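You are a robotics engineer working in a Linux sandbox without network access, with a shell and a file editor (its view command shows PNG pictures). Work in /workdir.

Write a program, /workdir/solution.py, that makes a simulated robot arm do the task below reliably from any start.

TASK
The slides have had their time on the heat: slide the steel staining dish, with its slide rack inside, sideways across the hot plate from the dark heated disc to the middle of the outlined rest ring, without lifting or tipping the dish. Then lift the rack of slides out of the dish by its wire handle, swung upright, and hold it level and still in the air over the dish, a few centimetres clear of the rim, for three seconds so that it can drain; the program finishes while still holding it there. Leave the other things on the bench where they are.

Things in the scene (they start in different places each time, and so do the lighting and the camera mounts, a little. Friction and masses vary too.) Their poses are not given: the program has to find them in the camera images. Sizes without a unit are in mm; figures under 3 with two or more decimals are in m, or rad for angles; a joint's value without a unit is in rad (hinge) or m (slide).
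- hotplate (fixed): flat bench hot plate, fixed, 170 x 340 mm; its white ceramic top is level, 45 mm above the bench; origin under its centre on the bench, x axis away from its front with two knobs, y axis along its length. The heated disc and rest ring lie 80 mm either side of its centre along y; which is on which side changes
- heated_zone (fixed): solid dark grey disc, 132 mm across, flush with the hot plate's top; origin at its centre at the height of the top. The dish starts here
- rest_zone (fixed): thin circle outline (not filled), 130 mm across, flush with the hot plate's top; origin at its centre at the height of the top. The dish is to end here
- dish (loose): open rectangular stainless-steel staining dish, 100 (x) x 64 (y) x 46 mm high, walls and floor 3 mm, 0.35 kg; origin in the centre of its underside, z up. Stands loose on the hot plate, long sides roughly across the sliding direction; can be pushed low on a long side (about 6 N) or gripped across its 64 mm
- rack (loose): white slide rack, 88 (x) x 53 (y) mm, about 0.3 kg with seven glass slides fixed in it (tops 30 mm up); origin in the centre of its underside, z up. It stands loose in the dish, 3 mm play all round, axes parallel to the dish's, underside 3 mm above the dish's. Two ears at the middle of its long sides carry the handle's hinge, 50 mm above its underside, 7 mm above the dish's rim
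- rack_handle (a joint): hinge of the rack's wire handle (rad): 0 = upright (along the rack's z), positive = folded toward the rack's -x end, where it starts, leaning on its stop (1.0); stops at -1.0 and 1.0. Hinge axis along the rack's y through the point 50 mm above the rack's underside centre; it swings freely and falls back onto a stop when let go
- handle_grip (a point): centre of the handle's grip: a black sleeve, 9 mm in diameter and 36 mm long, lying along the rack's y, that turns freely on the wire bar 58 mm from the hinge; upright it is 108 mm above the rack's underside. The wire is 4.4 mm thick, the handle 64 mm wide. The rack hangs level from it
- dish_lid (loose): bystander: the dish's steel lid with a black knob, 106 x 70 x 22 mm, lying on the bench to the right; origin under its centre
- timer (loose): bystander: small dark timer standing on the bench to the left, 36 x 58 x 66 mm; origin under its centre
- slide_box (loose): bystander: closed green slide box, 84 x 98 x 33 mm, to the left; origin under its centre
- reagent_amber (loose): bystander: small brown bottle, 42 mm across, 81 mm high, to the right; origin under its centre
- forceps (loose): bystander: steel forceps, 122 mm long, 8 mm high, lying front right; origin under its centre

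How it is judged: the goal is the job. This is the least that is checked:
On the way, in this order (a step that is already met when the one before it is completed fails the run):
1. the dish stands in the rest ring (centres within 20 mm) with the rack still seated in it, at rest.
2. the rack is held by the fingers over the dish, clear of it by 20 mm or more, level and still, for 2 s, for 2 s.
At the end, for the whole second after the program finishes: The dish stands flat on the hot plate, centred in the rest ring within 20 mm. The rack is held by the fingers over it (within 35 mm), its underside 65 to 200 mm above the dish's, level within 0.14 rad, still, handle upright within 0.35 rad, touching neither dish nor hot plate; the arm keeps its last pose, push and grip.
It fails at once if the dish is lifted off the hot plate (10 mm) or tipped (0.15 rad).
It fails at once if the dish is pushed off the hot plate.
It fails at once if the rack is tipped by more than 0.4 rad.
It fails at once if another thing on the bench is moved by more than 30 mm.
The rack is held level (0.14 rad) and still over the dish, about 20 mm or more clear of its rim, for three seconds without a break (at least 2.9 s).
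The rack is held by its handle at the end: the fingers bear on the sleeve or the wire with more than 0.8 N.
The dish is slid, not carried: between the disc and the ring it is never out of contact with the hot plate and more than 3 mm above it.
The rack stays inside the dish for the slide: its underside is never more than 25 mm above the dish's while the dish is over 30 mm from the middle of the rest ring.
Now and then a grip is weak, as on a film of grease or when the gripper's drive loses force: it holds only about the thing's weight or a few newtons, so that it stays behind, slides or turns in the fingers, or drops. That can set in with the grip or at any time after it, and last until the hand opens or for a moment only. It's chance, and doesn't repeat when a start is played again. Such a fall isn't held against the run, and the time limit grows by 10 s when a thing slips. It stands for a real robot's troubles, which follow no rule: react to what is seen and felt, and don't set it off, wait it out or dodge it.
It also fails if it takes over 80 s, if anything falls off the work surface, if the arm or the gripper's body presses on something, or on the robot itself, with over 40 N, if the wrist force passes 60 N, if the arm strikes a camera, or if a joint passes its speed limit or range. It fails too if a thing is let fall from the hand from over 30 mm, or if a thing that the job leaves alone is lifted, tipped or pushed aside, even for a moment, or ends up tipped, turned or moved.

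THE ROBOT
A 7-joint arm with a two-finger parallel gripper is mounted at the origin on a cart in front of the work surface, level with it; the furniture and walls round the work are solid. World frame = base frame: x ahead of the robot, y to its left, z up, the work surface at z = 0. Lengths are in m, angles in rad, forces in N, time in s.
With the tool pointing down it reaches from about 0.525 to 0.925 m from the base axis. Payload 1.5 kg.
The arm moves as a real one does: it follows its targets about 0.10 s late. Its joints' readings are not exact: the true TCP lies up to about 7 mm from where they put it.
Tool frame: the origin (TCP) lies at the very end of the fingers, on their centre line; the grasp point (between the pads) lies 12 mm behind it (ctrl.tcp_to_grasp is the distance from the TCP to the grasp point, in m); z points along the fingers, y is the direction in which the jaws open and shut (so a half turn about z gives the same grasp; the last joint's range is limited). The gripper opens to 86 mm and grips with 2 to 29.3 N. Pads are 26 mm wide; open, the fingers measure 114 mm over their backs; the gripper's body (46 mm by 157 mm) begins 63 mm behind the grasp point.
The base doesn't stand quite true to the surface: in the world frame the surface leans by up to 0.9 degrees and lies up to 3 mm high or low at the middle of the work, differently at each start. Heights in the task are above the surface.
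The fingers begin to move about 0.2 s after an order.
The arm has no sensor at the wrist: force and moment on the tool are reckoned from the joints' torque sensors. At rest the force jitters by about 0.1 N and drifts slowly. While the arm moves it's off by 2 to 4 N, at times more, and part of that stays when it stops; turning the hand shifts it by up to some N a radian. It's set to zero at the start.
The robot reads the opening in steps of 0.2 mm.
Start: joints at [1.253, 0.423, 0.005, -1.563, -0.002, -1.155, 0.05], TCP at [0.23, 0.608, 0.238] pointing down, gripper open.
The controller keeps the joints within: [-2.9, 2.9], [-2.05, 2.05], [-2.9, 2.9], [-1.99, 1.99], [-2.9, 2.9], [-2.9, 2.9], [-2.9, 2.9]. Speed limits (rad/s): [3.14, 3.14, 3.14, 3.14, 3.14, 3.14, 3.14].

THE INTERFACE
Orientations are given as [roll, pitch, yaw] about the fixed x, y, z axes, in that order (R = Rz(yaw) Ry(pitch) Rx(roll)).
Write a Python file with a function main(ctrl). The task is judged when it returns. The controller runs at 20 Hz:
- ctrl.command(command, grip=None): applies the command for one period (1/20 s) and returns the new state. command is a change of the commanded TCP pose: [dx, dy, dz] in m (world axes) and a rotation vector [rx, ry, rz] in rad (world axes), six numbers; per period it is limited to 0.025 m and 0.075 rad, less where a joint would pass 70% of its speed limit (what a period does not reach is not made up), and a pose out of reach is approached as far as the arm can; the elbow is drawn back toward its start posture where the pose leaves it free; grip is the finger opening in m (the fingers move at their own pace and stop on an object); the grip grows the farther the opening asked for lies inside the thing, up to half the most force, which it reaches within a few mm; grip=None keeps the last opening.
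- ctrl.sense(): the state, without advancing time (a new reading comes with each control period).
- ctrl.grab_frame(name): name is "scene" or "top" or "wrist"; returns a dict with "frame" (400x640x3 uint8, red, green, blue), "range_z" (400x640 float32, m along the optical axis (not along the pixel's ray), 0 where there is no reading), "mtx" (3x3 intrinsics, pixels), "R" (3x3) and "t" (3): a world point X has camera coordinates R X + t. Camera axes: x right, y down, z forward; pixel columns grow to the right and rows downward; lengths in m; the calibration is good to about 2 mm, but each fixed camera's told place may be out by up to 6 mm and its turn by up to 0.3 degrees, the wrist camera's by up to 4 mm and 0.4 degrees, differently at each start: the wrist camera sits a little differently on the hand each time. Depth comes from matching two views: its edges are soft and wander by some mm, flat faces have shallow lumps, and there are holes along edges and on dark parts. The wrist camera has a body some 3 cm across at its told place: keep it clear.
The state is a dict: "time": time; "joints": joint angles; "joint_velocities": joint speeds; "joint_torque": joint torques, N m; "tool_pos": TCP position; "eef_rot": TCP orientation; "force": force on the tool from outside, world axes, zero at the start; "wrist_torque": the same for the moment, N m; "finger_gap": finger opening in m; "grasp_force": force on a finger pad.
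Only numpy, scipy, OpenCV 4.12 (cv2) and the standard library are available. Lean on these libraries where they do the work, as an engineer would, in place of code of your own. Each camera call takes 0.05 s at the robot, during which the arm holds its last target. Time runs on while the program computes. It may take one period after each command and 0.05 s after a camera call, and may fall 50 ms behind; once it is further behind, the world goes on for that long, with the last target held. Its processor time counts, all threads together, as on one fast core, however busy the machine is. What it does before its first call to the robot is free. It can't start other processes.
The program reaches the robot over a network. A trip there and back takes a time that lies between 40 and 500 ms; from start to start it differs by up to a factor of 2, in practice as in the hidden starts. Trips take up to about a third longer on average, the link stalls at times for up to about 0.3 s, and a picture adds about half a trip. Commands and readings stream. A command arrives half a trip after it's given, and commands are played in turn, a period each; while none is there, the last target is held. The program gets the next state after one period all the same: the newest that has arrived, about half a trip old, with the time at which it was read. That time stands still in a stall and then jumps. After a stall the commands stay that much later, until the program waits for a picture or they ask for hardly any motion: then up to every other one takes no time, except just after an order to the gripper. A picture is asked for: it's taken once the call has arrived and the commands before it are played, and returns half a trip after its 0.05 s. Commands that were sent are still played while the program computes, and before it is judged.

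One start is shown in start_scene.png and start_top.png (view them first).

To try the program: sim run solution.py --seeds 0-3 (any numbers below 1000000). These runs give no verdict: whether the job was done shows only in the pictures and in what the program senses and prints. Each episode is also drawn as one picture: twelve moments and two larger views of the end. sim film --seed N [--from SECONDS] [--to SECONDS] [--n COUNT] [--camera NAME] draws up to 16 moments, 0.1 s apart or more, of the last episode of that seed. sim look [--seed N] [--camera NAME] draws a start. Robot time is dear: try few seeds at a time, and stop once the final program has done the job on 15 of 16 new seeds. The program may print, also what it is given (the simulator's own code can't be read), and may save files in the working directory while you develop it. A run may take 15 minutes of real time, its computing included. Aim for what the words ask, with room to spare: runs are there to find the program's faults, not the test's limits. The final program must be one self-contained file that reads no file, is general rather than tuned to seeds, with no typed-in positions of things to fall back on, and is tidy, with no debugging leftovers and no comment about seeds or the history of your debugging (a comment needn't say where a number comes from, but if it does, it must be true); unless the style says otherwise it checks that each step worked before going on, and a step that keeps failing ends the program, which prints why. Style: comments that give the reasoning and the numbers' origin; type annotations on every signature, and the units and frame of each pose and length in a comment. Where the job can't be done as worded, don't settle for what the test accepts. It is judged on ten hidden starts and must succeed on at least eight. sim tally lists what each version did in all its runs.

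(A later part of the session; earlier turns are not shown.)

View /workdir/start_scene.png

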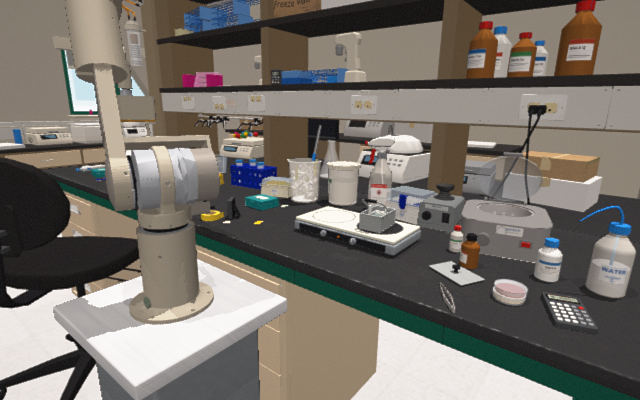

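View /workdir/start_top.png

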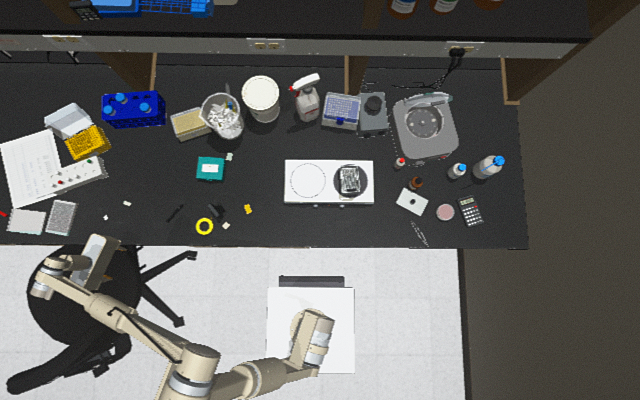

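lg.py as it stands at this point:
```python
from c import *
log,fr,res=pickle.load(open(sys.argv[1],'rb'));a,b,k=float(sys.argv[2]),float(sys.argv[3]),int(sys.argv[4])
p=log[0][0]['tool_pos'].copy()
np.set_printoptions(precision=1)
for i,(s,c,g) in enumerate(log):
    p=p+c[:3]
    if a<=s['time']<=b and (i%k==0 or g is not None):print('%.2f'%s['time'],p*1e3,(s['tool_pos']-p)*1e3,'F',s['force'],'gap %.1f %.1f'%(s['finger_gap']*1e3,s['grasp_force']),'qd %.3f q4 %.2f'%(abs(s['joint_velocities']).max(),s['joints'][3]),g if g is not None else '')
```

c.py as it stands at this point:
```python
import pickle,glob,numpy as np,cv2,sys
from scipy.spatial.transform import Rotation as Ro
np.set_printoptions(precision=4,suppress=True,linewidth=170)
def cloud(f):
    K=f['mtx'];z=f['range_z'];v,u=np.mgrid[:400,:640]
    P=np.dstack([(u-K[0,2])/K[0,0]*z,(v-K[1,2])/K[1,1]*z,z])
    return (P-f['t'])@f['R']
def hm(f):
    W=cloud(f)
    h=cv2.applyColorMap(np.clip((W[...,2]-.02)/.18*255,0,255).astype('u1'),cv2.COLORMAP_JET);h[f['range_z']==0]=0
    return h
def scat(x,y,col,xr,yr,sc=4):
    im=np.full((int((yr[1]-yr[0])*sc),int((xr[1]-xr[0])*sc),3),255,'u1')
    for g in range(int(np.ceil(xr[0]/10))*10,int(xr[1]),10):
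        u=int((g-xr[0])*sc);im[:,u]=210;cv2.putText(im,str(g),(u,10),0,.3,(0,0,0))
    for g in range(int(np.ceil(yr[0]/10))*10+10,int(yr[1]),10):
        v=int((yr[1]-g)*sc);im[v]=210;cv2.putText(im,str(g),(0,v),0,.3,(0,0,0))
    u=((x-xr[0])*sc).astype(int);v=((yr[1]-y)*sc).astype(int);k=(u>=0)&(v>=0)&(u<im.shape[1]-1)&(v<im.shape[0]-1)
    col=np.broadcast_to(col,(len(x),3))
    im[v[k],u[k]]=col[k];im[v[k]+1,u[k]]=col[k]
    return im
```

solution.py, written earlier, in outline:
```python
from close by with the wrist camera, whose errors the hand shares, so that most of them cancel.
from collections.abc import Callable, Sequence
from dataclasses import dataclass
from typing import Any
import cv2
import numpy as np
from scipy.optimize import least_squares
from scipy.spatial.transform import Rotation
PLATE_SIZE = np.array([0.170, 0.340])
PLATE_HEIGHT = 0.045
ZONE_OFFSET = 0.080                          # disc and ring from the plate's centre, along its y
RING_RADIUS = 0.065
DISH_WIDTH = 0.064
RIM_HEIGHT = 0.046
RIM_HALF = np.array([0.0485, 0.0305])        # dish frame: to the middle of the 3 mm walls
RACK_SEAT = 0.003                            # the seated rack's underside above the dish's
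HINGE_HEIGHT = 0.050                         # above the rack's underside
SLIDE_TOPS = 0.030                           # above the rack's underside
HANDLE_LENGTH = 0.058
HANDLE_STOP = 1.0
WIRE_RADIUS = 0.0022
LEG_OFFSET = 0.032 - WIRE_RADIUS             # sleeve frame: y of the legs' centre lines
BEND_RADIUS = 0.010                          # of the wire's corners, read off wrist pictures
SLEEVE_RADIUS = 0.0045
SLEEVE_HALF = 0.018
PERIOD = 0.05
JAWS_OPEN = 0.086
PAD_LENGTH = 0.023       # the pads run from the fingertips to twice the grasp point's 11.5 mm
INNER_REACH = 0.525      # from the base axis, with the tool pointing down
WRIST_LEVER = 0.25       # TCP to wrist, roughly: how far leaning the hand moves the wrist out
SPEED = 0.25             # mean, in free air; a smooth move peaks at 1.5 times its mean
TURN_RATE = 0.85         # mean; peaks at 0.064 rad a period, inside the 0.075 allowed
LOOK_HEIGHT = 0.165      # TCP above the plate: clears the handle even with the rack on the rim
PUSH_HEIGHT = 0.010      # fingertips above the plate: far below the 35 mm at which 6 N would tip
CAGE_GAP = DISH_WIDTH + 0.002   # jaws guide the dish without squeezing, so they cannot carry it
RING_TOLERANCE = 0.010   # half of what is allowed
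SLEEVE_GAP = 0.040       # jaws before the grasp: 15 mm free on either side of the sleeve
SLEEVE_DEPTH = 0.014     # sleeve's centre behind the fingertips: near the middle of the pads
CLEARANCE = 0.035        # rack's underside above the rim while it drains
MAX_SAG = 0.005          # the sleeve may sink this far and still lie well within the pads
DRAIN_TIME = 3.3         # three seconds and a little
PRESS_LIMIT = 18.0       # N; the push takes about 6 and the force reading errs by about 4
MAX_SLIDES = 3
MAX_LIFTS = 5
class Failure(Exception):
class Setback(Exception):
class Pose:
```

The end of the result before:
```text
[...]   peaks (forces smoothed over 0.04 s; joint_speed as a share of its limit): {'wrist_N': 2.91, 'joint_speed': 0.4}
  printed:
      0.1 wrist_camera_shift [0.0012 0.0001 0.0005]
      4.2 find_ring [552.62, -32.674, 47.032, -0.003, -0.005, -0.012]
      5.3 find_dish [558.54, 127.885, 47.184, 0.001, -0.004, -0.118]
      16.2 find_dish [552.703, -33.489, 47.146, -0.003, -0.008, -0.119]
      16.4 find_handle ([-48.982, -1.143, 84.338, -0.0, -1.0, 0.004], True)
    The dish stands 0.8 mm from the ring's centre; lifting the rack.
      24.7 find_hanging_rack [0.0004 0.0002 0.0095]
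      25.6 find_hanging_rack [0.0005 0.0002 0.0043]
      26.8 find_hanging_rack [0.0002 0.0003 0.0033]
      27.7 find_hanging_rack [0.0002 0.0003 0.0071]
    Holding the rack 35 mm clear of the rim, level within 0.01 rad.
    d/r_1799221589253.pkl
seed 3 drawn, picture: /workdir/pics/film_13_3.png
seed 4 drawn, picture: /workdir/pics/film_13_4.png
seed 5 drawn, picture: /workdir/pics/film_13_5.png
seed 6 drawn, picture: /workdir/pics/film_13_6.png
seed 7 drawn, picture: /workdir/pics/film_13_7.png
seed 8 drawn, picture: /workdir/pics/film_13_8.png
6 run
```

```bash
cd /workdir; cat > inj.txt <<'E'
_done=[]
_rr=Lift.raise_rack
def _raise(self):
    r=self.robot
    if _done or MODE=='miss': return _rr(self)
    _done.append(1)
    if MODE=='far':
        r.follow(lambda s:self.swing(1.15*s),2.0);r.settle();r.set_jaws(.014);r.wait(.5);r.move(pose(z=.02)@r.target,.04);r.set_jaws(0);r.wait(2,[watch_handle])
    _rr(self)
    if MODE=='weak': raise Setback('injected weak')
    if MODE=='rim': r.move(pose(.004,.006,-.015)@r.target,.02);r.wait(.5)
    r.set_jaws(.012);r.wait(.5);r.set_jaws(0);r.wait(2,[watch_handle])
Lift.raise_rack=_raise
_sd=slide_dish
def slide_dish(robot,dish,ring):
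    if MODE=='miss' and not _done: _done.append(1);ring=ring@pose(.014,.005)
    _sd(robot,dish,ring)
E
cat > mk.sh <<'E'
for m in weak far drop rim miss; do (cat solution.py; echo "MODE='$m'"; cat inj.txt wrap.txt) > inj_$m.py; done; cat solution.py wrap.txt > dev.py
E
sh mk.sh; i=20; for m in weak far drop rim miss; do echo == $m; sim run inj_$m.py --seeds $i | awk '/find_hanging/{n++; if(n%6)next} {print}'; i=$((i+1)); done
```

```text
== weak
seed 20: ran (42.17 s, 0.29 s of it while the program computed)
  peaks (forces smoothed over 0.04 s; joint_speed as a share of its limit): {'wrist_N': 12.48, 'joint_speed': 0.41}
  printed:
      0.1 wrist_camera_shift [-0.0004  0.001   0.0023]
      4.4 find_ring [566.043, -117.836, 51.791, -0.006, -0.016, -0.073]
      5.6 find_dish [568.399, 40.213, 50.567, -0.0, -0.016, -0.191]
      16.4 find_dish [564.613, -118.626, 51.723, -0.012, -0.018, -0.201]
      16.5 find_handle ([-48.624, -0.757, 84.338, 0.0, -1.0, -0.018], True)
    The dish stands 1.6 mm from the ring's centre; lifting the rack.
    The lift stopped, because injected weak.
      29.1 find_dish [561.673, -119.174, 51.7, -0.011, -0.019, -0.218]
      29.2 find_handle ([-45.477, -1.611, 84.338, 0.0, -1.0, 0.04], True)
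    The dish stands 4.6 mm from the ring's centre; lifting the rack.
      38.6 find_hanging_rack [0.0007 0.0011 0.0139]
      40.1 find_hanging_rack [0.001  0.0006 0.0178]
    Holding the rack 34 mm clear of the rim, level within 0.02 rad.
    d/r_1799221651526.pkl
seed 20 drawn, picture: /workdir/pics/film_14_20.png
1 run
== far
seed 21: ran (37.99 s, 0.25 s of it while the program computed)
  peaks (forces smoothed over 0.04 s; joint_speed as a share of its limit): {'wrist_N': 3.57, 'joint_speed': 0.4}
  printed:
      0.1 wrist_camera_shift [-0.0002  0.0023  0.0016]
      3.4 find_ring [542.743, 141.513, 48.194, -0.006, 0.003, 0.062]
      4.6 find_dish [546.648, -28.416, 49.457, -0.01, 0.002, 0.021]
      15.9 find_dish [543.293, 141.639, 48.391, -0.004, 0.001, 0.027]
      16.1 find_handle ([-48.976, -0.544, 84.338, -0.0, -1.0, -0.012], True)
    The dish stands 0.6 mm from the ring's centre; lifting the rack.
    The lift stopped, because the handle is not in the fingers.
    Letting go, because the handle is not in the fingers.
      24.6 find_dish [542.548, 141.645, 48.363, -0.004, 0.001, 0.02]
      24.7 find_handle ([9.972, -3.199, 110.098, -0.005, 0.068, 0.006], False)
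    The dish stands 0.2 mm from the ring's centre; lifting the rack.
      34.5 find_hanging_rack [ 0.0013 -0.      0.0211]
      36.2 find_hanging_rack [ 0.0011 -0.0002  0.0186]
    Holding the rack 34 mm clear of the rim, level within 0.02 rad.
    d/r_1799221683441.pkl
seed 21 drawn, picture: /workdir/pics/film_15_21.png
1 run
== drop
seed 22: ran (40.49 s, 0.33 s of it while the program computed)
  peaks (forces smoothed over 0.04 s; joint_speed as a share of its limit): {'wrist_N': 4.88, 'joint_speed': 0.4}
  printed:
      0.1 wrist_camera_shift [-0.0005  0.0006 -0.0012]
      4.3 find_ring [565.958, -146.148, 47.358, -0.005, -0.008, -0.183]
      5.9 find_dish [594.269, 10.646, 46.841, -0.003, -0.007, 0.017]
      16.7 find_dish [567.577, -146.27, 47.507, -0.005, -0.005, 0.017]
      16.9 find_handle ([-48.732, -0.308, 84.338, 0.0, -1.0, -0.005], True)
    The dish stands 1.6 mm from the ring's centre; lifting the rack.
    The lift stopped, because the handle is not in the fingers.
    Letting go, because the handle is not in the fingers.
      26.8 find_dish [561.507, -146.763, 47.449, -0.003, -0.005, 0.008]
      27.0 find_handle ([-3.056, -3.702, 110.603, -0.007, 0.171, -0.007], False)
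    The dish stands 4.5 mm from the ring's centre; lifting the rack.
      36.7 find_hanging_rack [0.0008 0.0005 0.0178]
      38.1 find_hanging_rack [0.0007 0.0005 0.0176]
    Holding the rack 34 mm clear of the rim, level within 0.02 rad.
    d/r_1799221720376.pkl
seed 22 drawn, picture: /workdir/pics/film_16_22.png
1 run
== rim
seed 23: ran (31.17 s, 0.62 s of it while the program computed)
  peaks (forces smoothed over 0.04 s; joint_speed as a share of its limit): {'wrist_N': 2.77, 'joint_speed': 0.41}
  printed:
      0.1 wrist_camera_shift [-0.0006 -0.0004  0.0028]
      3.8 find_ring [548.554, 3.668, 50.91, -0.013, -0.01, 0.192]
      5.0 find_dish [572.448, -163.69, 52.767, -0.016, -0.009, 0.224]
      16.5 find_dish [550.713, 3.233, 50.918, -0.015, -0.016, 0.221]
      16.6 find_handle ([-48.894, -1.94, 84.338, -0.0, -1.0, 0.015], True)
    The dish stands 2.2 mm from the ring's centre; lifting the rack.
    The lift stopped, because the handle is not in the fingers.
    Letting go, because the handle is not in the fingers.
      27.9 find_dish [549.513, 0.594, 50.915, -0.015, -0.016, 0.222]
    Again, because what stands out of the dish does not fit the handle.
      28.8 find_dish [549.758, 0.688, 50.873, -0.016, -0.016, 0.213]
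    Again, because what stands out of the dish does not fit the handle.
      29.7 find_dish [549.689, 0.753, 50.863, -0.016, -0.015, 0.216]
    Giving up: 3 times in a row, what stands out of the dish does not fit the handle.
    d/r_1799221748431.pkl
seed 23 drawn, picture: /workdir/pics/film_17_23.png
1 run
== miss
seed 24: ran (38.19 s, 0.31 s of it while the program computed)
  peaks (forces smoothed over 0.04 s; joint_speed as a share of its limit): {'wrist_N': 2.82, 'joint_speed': 0.41}
  printed:
      0.1 wrist_camera_shift [ 0.0029  0.0047 -0.0001]
      3.7 find_ring [543.05, 67.212, 50.66, 0.017, -0.022, 0.005]
      4.9 find_dish [536.314, -90.064, 48.898, 0.017, -0.02, -0.152]
      15.9 find_dish [556.536, 72.238, 51.194, 0.019, -0.013, -0.155]
      16.1 find_handle ([-48.629, -1.993, 84.338, -0.0, -1.0, 0.012], True)
      25.3 find_dish [545.095, 66.566, 50.986, 0.018, -0.014, -0.159]
      25.5 find_handle ([-48.979, -1.66, 84.338, 0.0, -1.0, 0.008], True)
    The dish stands 2.1 mm from the ring's centre; lifting the rack.
      34.7 find_hanging_rack [0.0012 0.0012 0.0076]
      36.4 find_hanging_rack [0.0013 0.0013 0.0064]
    Holding the rack 34 mm clear of the rim, level within 0.01 rad.
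    d/r_1799221785654.pkl
seed 24 drawn, picture: /workdir/pics/film_18_24.png
1 run
```

```bash
cd /workdir; sim film --seed 23 --from 24 --to 28 --n 16 --camera wrist; sim film --seed 22 --from 23.5 --to 32 --n 16 --camera wrist; sim film --seed 20 --from 23.8 --to 28.3 --n 16 --camera wrist; python3 lg.py d/r_1799221651526.pkl 23.5 28 2; python3 -c "
from c import *
ims=[]
for p,k in (('1799221748431',-1),('1799221720376',5),('1799221683441',5)):
    f=pickle.load(open('d/r_%s.pkl'%p,'rb'))[1][k][1]
    ims.append(cv2.resize(np.hstack([f['frame'][50:280,160:460,::-1],hm(f)[50:280,160:460]]),None,fx=2,fy=2))
cv2.imwrite('v.png',np.vstack(ims))"
```

View /workdir/v.png

```text
picture: /workdir/pics/part_1_23.png
picture: /workdir/pics/part_2_22.png
picture: /workdir/pics/part_3_20.png
23.58 [ 562.  -116.   222.4] [ 0.5  1.  -4.7] F [-0.2 -0.4 -2.6] gap 8.5 14.6 qd 0.078 q4 -1.78 
23.68 [ 562.  -116.   224.7] [ 0.5  1.  -3.4] F [ 0.5  0.6 -3.3] gap 8.5 14.6 qd 0.064 q4 -1.78 
23.78 [ 562.  -116.   226.2] [ 0.5  0.9 -2.1] F [ 0.2  1.5 -3.7] gap 8.5 14.6 qd 0.047 q4 -1.77 
23.88 [ 562.  -115.9  226.7] [ 0.4  0.9 -0.5] F [-0.6  0.7 -3.3] gap 8.5 14.6 qd 0.033 q4 -1.77 
23.98 [ 562.  -115.9  226.7] [0.4 0.9 0.7] F [-0.3  0.3 -3. ] gap 8.5 14.6 qd 0.015 q4 -1.77 
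24.08 [ 562.  -115.9  226.7] [0.4 0.9 1. ] F [-0.6  0.4 -3.2] gap 8.5 14.6 qd 0.003 q4 -1.77 
24.18 [ 562.  -116.   225.4] [0.3 1.  2.3] F [-0.6  0.1 -3.1] gap 8.5 14.6 qd 0.005 q4 -1.77 
24.28 [ 562.  -116.1  221.8] [0.3 1.1 5.9] F [-0.3  0.1 -2.9] gap 8.5 14.6 qd 0.002 q4 -1.77 
24.38 [ 562.1 -116.3  216.4] [ 0.8  1.2 11.3] F [-0.9  0.2 -2.5] gap 8.5 14.6 qd 0.067 q4 -1.77 
24.48 [ 562.2 -116.6  209.5] [ 2.8  1.1 17.1] F [-0.6  0.8 -2.3] gap 8.5 14.6 qd 0.105 q4 -1.77 
24.58 [ 562.3 -116.9  201.6] [ 2.5  1.4 18.6] F [-0.6  0.5 -1.9] gap 8.5 14.6 qd 0.132 q4 -1.78 
24.68 [ 562.4 -117.2  193.1] [ 1.5  1.8 18. ] F [ 0.1  0.2 -2.1] gap 8.5 14.6 qd 0.154 q4 -1.79 
24.78 [ 562.5 -117.5  184.3] [ 0.9  2.3 17.3] F [ 0.   1.3 -1.4] gap 8.5 14.6 qd 0.171 q4 -1.80 
24.88 [ 562.6 -117.8  175.8] [ 0.6  2.2 16.6] F [-1.8  0.8 -1.3] gap 8.5 14.6 qd 0.184 q4 -1.80 
24.98 [ 562.7 -118.1  167.9] [ 0.4  2.2 15.6] F [-1.  -0.9 -1.8] gap 8.5 14.6 qd 0.175 q4 -1.81 
25.07 [ 562.8 -118.4  161. ] [ 0.4  2.1 14.6] F [-0.4  0.4 -1.2] gap 8.5 14.6 qd 0.163 q4 -1.82 
25.18 [ 562.9 -118.6  155.6] [ 0.3  1.8 12.2] F [-0.3  2.2 -0.3] gap 8.5 14.6 qd 0.146 q4 -1.83 
25.28 [ 563.  -118.7  152. ] [ 2.4  0.9 10.3] F [ 3.9  1.  10.7] gap 8.5 14.6 qd 0.146 q4 -1.83 
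25.38 [ 563.  -118.7  150.7] [4.2 0.1 9.3] F [ 1.8 -0.3  5.8] gap 8.5 14.6 qd 0.071 q4 -1.83 
25.48 [ 561.8 -118.5  150.6] [ 4.4 -0.2  5. ] F [-0.6 -0.1 -0.7] gap 8.5 14.6 qd 0.082 q4 -1.83 
25.58 [ 558.6 -117.8  150.3] [ 2.9 -0.2  0.2] F [-0.8  0.2 -3.2] gap 8.5 14.6 qd 0.055 q4 -1.84 
25.68 [ 553.9 -116.7  149.5] [ 6.3 -1.1 -0.2] F [0.  0.8 3. ] gap 8.5 14.6 qd 0.033 q4 -1.84 
25.78 [ 548.1 -115.5  147.9] [10.4 -2.3  1.5] F [1.5 1.5 3.8] gap 8.5 14.6 qd 0.099 q4 -1.85 
25.88 [ 541.8 -114.1  145.4] [11.8 -3.1  3.9] F [0.7 1.5 5.1] gap 8.5 14.6 qd 0.147 q4 -1.86 
25.98 [ 535.5 -112.7  142. ] [12.1 -3.   6.6] F [-0.5  0.7  7.4] gap 8.5 14.6 qd 0.163 q4 -1.88 
26.08 [ 529.7 -111.5  137.8] [11.7 -2.9  9.3] F [-3.8  3.2 12.1] gap 8.5 14.6 qd 0.163 q4 -1.89 
26.18 [ 524.7 -110.4  133.2] [10.6 -3.1 11. ] F [-3.8  0.4  9.6] gap 8.5 14.6 qd 0.191 q4 -1.91 
26.28 [ 520.8 -109.6  128.7] [ 6.6 -2.6  8.6] F [-1.2  1.9  2.7] gap 8.5 14.6 qd 0.174 q4 -1.93 
26.38 [ 518.  -109.   124.8] [ 4.  -2.   7.3] F [-1.5  0.9  2.9] gap 8.5 14.6 qd 0.134 q4 -1.95 
26.48 [ 516.3 -108.7  122.2] [ 2.8 -1.5  6.6] F [-0.8 -0.8  0.5] gap 8.5 14.6 qd 0.113 q4 -1.96 
26.57 [ 515.8 -108.6  121.2] [ 2.1 -0.7  5.8] F [-0.8  0.   1.2] gap 8.5 14.6 qd 0.077 q4 -1.96 
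26.68 [ 515.8 -108.6  121.2] [0.6 0.  3.5] F [-1.  -0.3  2.5] gap 8.5 14.6 qd 0.044 q4 -1.96 
26.78 [ 515.8 -108.6  121.2] [-0.1  0.3  2.1] F [-1.1  0.3  2. ] gap 8.5 14.6 qd 0.014 q4 -1.97 
26.88 [ 515.8 -108.6  121.2] [-0.   0.5  1.6] F [-1.   0.1  2.3] gap 8.5 14.6 qd 0.008 q4 -1.97 
26.93 [ 515.8 -108.6  121.2] [-0.1  0.5  1.4] F [-1.4  0.2  2. ] gap 8.5 14.6 qd 0.006 q4 -1.97 0.04
26.98 [ 515.8 -108.6  121.2] [-0.1  0.5  1.3] F [-1.6  0.2  2.1] gap 8.5 14.6 qd 0.005 q4 -1.97 
27.08 [ 515.8 -108.6  121.2] [-0.1  0.5  1.1] F [-1.6  0.3  1.9] gap 8.5 14.6 qd 0.002 q4 -1.97 
27.18 [ 515.8 -108.6  121.2] [-0.1  0.5  1. ] F [-1.3  0.6  0.8] gap 9.2 0.2 qd 0.038 q4 -1.97 
27.27 [ 515.8 -108.6  121.2] [0.3 0.4 0.9] F [-0.5  0.9  1.4] gap 20.1 0.0 qd 0.001 q4 -1.97 
27.38 [ 515.8 -108.6  121.2] [0.2 0.4 0.9] F [-0.5  1.   1. ] gap 36.0 0.0 qd 0.001 q4 -1.97 
27.48 [ 515.7 -108.6  122.8] [ 0.3  0.4 -0.7] F [-0.7  1.   0.9] gap 39.5 0.0 qd 0.003 q4 -1.97 
27.58 [ 515.6 -108.4  134. ] [  0.4   0.3 -11.9] F [-0.3  0.9  1. ] gap 39.9 0.0 qd 0.001 q4 -1.97 
27.68 [ 515.3 -108.1  152.4] [ -1.5   0.7 -29.3] F [-0.2  1.3 -0.1] gap 39.9 0.0 qd 0.205 q4 -1.97 
27.77 [ 515.  -107.8  174. ] [ -2.    1.5 -40.6] F [-1.1  1.5 -0.4] gap 39.9 0.0 qd 0.336 q4 -1.96 
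27.88 [ 514.7 -107.5  194.5] [ -0.7   1.4 -39.7] F [ 0.2  0.  -0.5] gap 39.9 0.0 qd 0.437 q4 -1.94 
27.98 [ 514.4 -107.2  209.8] [ -0.1   1.4 -33.2] F [-0.3  0.6 -0.7] gap 39.9 0.0 qd 0.440 q4 -1.92
```

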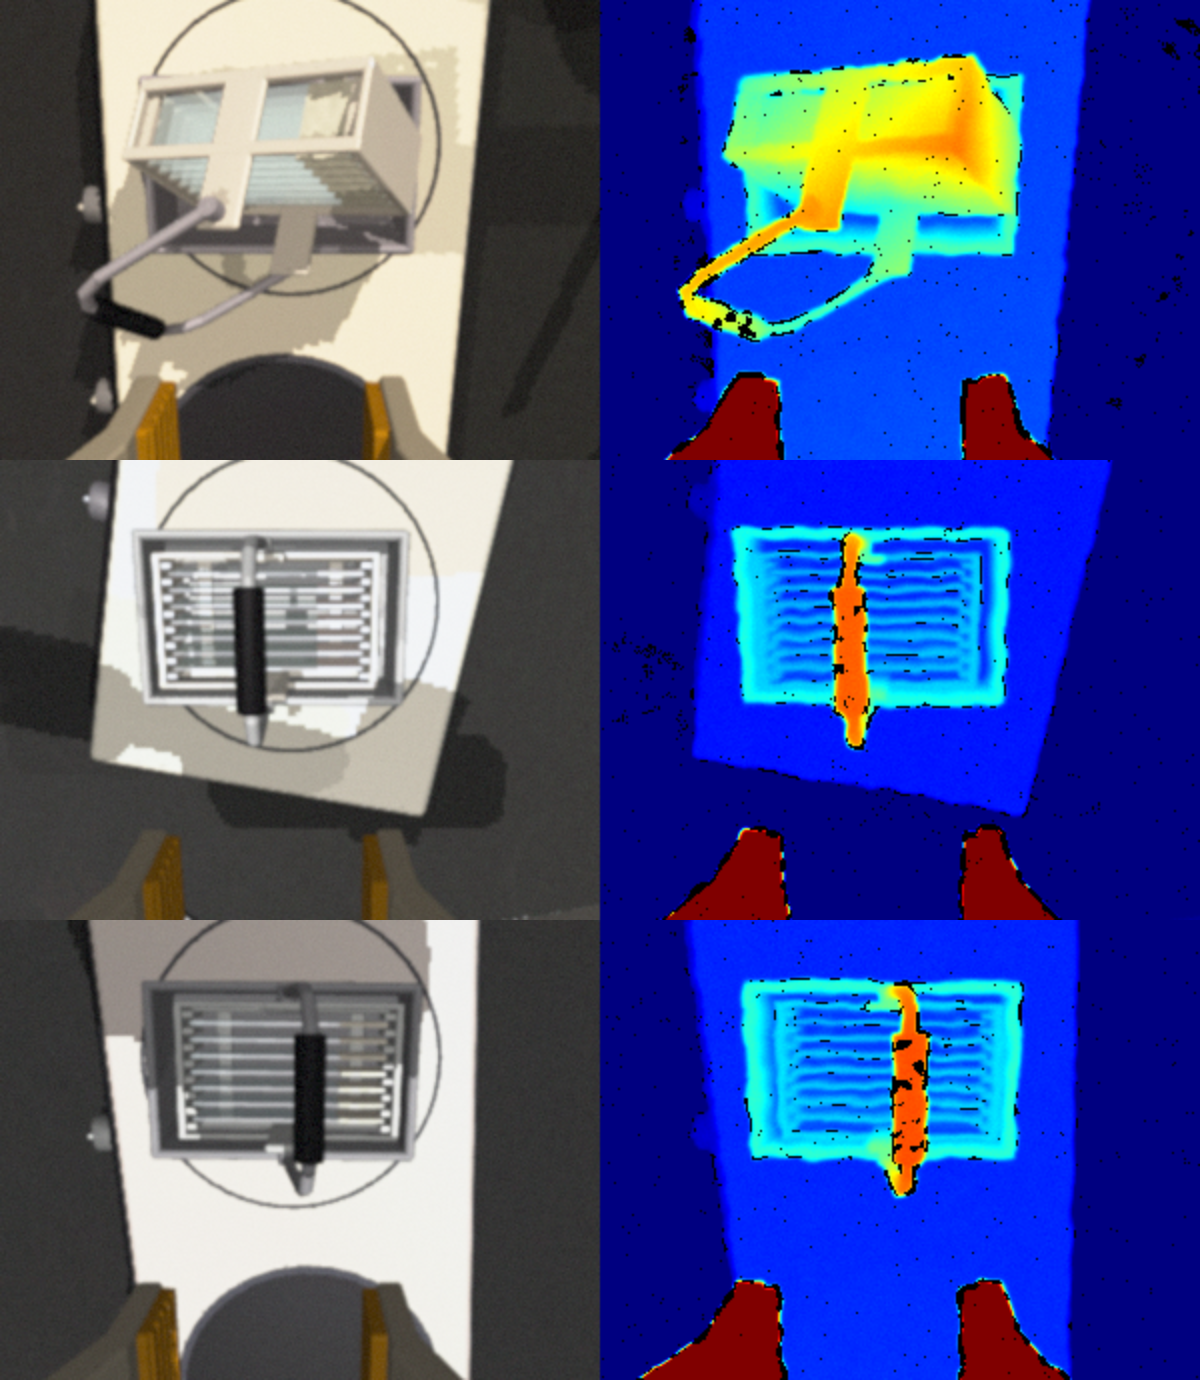

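View /workdir/pics/part_2_22.png

View /workdir/pics/part_3_20.png

```bash
cd /workdir; cat > v5.py <<'E'
from c import *
import solution as S
from scipy.optimize import least_squares
ims=[]
for p in sorted(glob.glob('d/r_*')):
    log,fr,res=pickle.load(open(p,'rb'))
    sh=S.wrist_camera_shift(S.make_view(fr[0][1],np.zeros(3)),S.tool_pose(fr[0][2]))
    n,k,a=res[-1]
    if n!='find_hanging_rack':continue
    ex=S.Pose(a[0][0],Ro.from_quat(a[0][1]));v=S.make_view(fr[k][1],sh)
    P=ex.inward(v.points[S.crests(v)])
    sl=P[(abs(P[:,:2])<[.034,.021]).all(1)&(abs(P[:,2]-.024)<.016)]
    f=least_squares(lambda p: sl[:,2]-sl[:,:2]@p[:2]-p[2],[0,0,.028],loss='cauchy',f_scale=.001)
    up=P[(abs(P[:,:2])<[.06,.04]).all(1)&(abs(P[:,2]-.03)<.004)]
    rim=P[(abs(P[:,:2])<[.07,.05]).all(1)&(abs(P[:,2]+.037)<.005)]
    print(p,'dish rpy',ex.rot.as_euler('xyz'),'rack slope',f.x[:2],'rack',np.percentile(up[:,0],[1,99])*1e3,np.percentile(up[:,1],[1,99])*1e3,'rim',np.percentile(rim[:,0],[1,99])*1e3,np.percentile(rim[:,1],90)*1e3)
E
python3 v5.py
```

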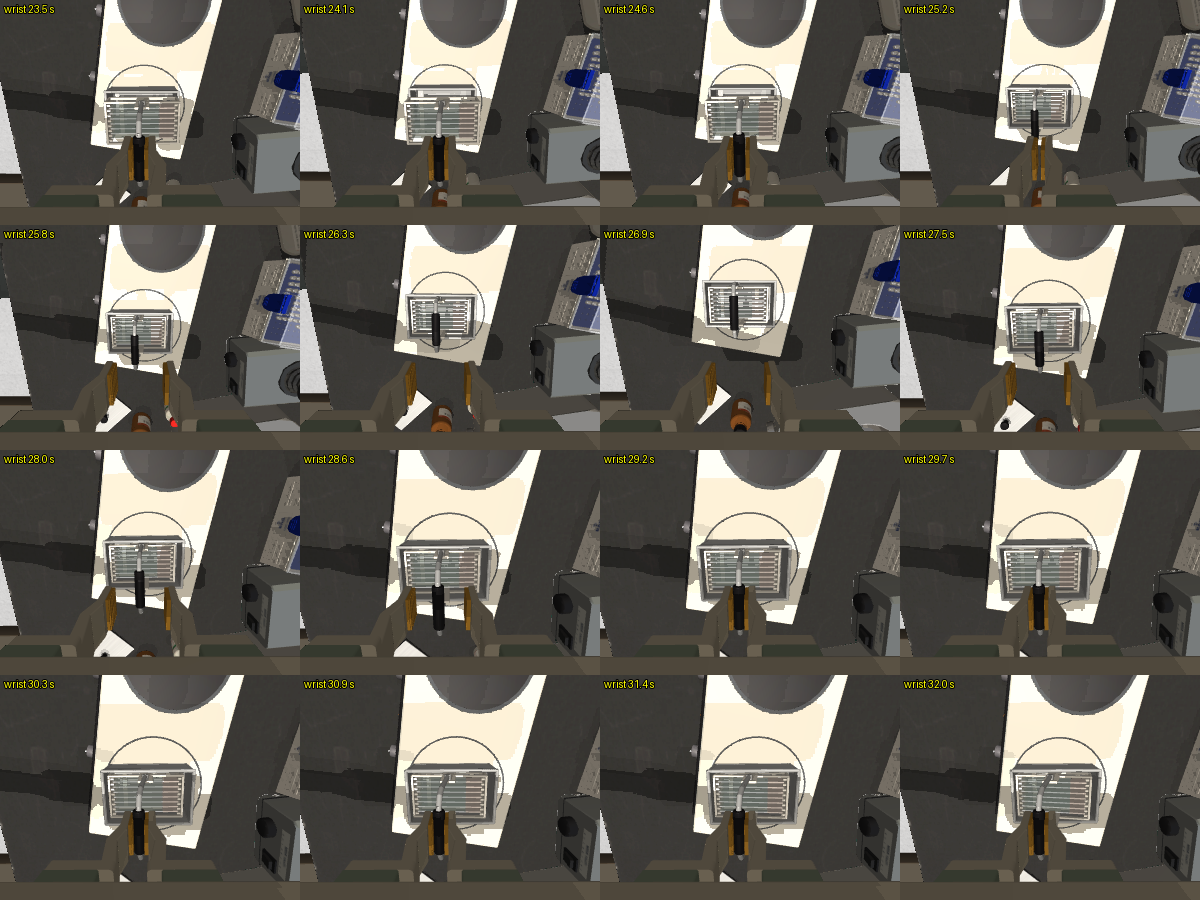

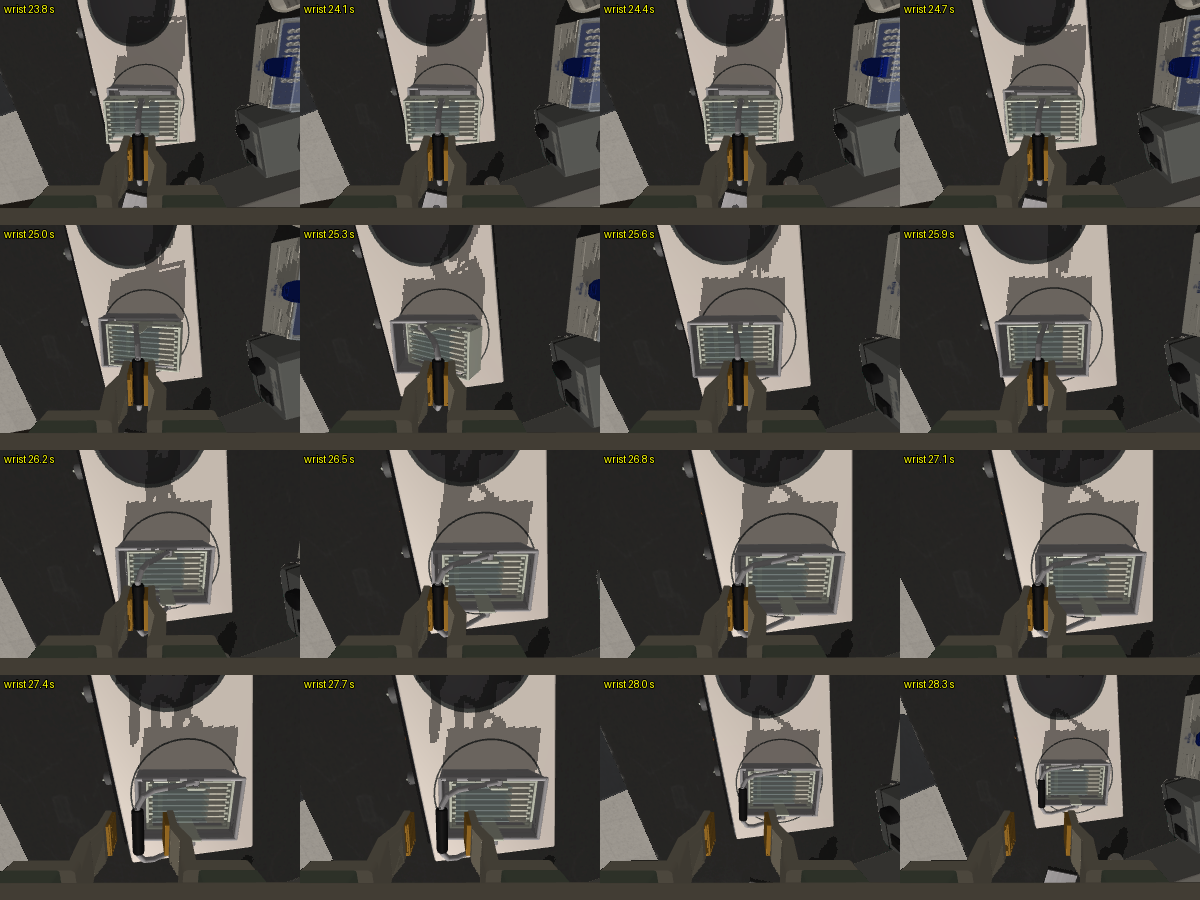

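```text
d/r_1799221477830.pkl dish rpy [ 0.0114 -0.0153 -0.037 ] rack slope [-0.003   0.0018] rack [-42.7218  42.555 ] [-25.4937  26.1472] rim [-52.2497  46.0487] 31.567665081212255
d/r_1799221562940.pkl dish rpy [ 0.0032 -0.0221  0.0495] rack slope [-0.0151  0.0089] rack [-42.4705  42.7873] [-24.8669  26.483 ] rim [-52.7805  45.7922] 31.228246228530715
d/r_1799221564922.pkl dish rpy [ 0.0135 -0.0083 -0.1516] rack slope [-0.0009  0.009 ] rack [-42.0012  43.3204] [-25.7973  25.5324] rim [-51.3178  47.5574] 31.6921315454535
d/r_1799221565262.pkl dish rpy [-0.0001  0.003   0.3562] rack slope [0.0023 0.0133] rack [-42.125   44.1938] [-24.9393  27.0404] rim [-49.8389  50.1439] 32.165901561219435
d/r_1799221566645.pkl dish rpy [-0.0035  0.0002 -0.0321] rack slope [-0.0027  0.0203] rack [-42.3968  42.7917] [-22.7513  28.9003] rim [-51.9887  45.772 ] 33.34187405099373
d/r_1799221589253.pkl dish rpy [-0.0031 -0.0078 -0.1194] rack slope [-0.0044  0.0019] rack [-42.6173  43.1698] [-24.2758  27.5007] rim [-51.8229  47.9606] 33.02363434546196
d/r_1799221589460.pkl dish rpy [ 0.0098 -0.0177  0.0612] rack slope [0.0145 0.019 ] rack [-42.1201  42.8578] [-22.7687  28.6175] rim [-50.5944  47.3244] 33.33992772678342
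d/r_1799221651526.pkl dish rpy [-0.0108 -0.0188 -0.218 ] rack slope [0.0063 0.017 ] rack [-42.171   42.9881] [-23.4101  28.3237] rim [-50.874   48.0215] 33.3948508658649
d/r_1799221683441.pkl dish rpy [-0.0038  0.0008  0.0203] rack slope [0.0145 0.0174] rack [-42.9839  42.987 ] [-23.1594  28.5301] rim [-49.0567  48.52  ] 32.56914042170971
d/r_1799221720376.pkl dish rpy [-0.0034 -0.0049  0.0079] rack slope [0.0002 0.0172] rack [-42.1732  43.0227] [-24.6131  27.2374] rim [-49.1718  49.6   ] 31.59954427790642
d/r_1799221785654.pkl dish rpy [ 0.0181 -0.0141 -0.1588] rack slope [-0.0095  0.005 ] rack [-41.6221  44.1434] [-24.2892  27.2064] rim [-48.8901  47.6769] 31.75897804562383
```

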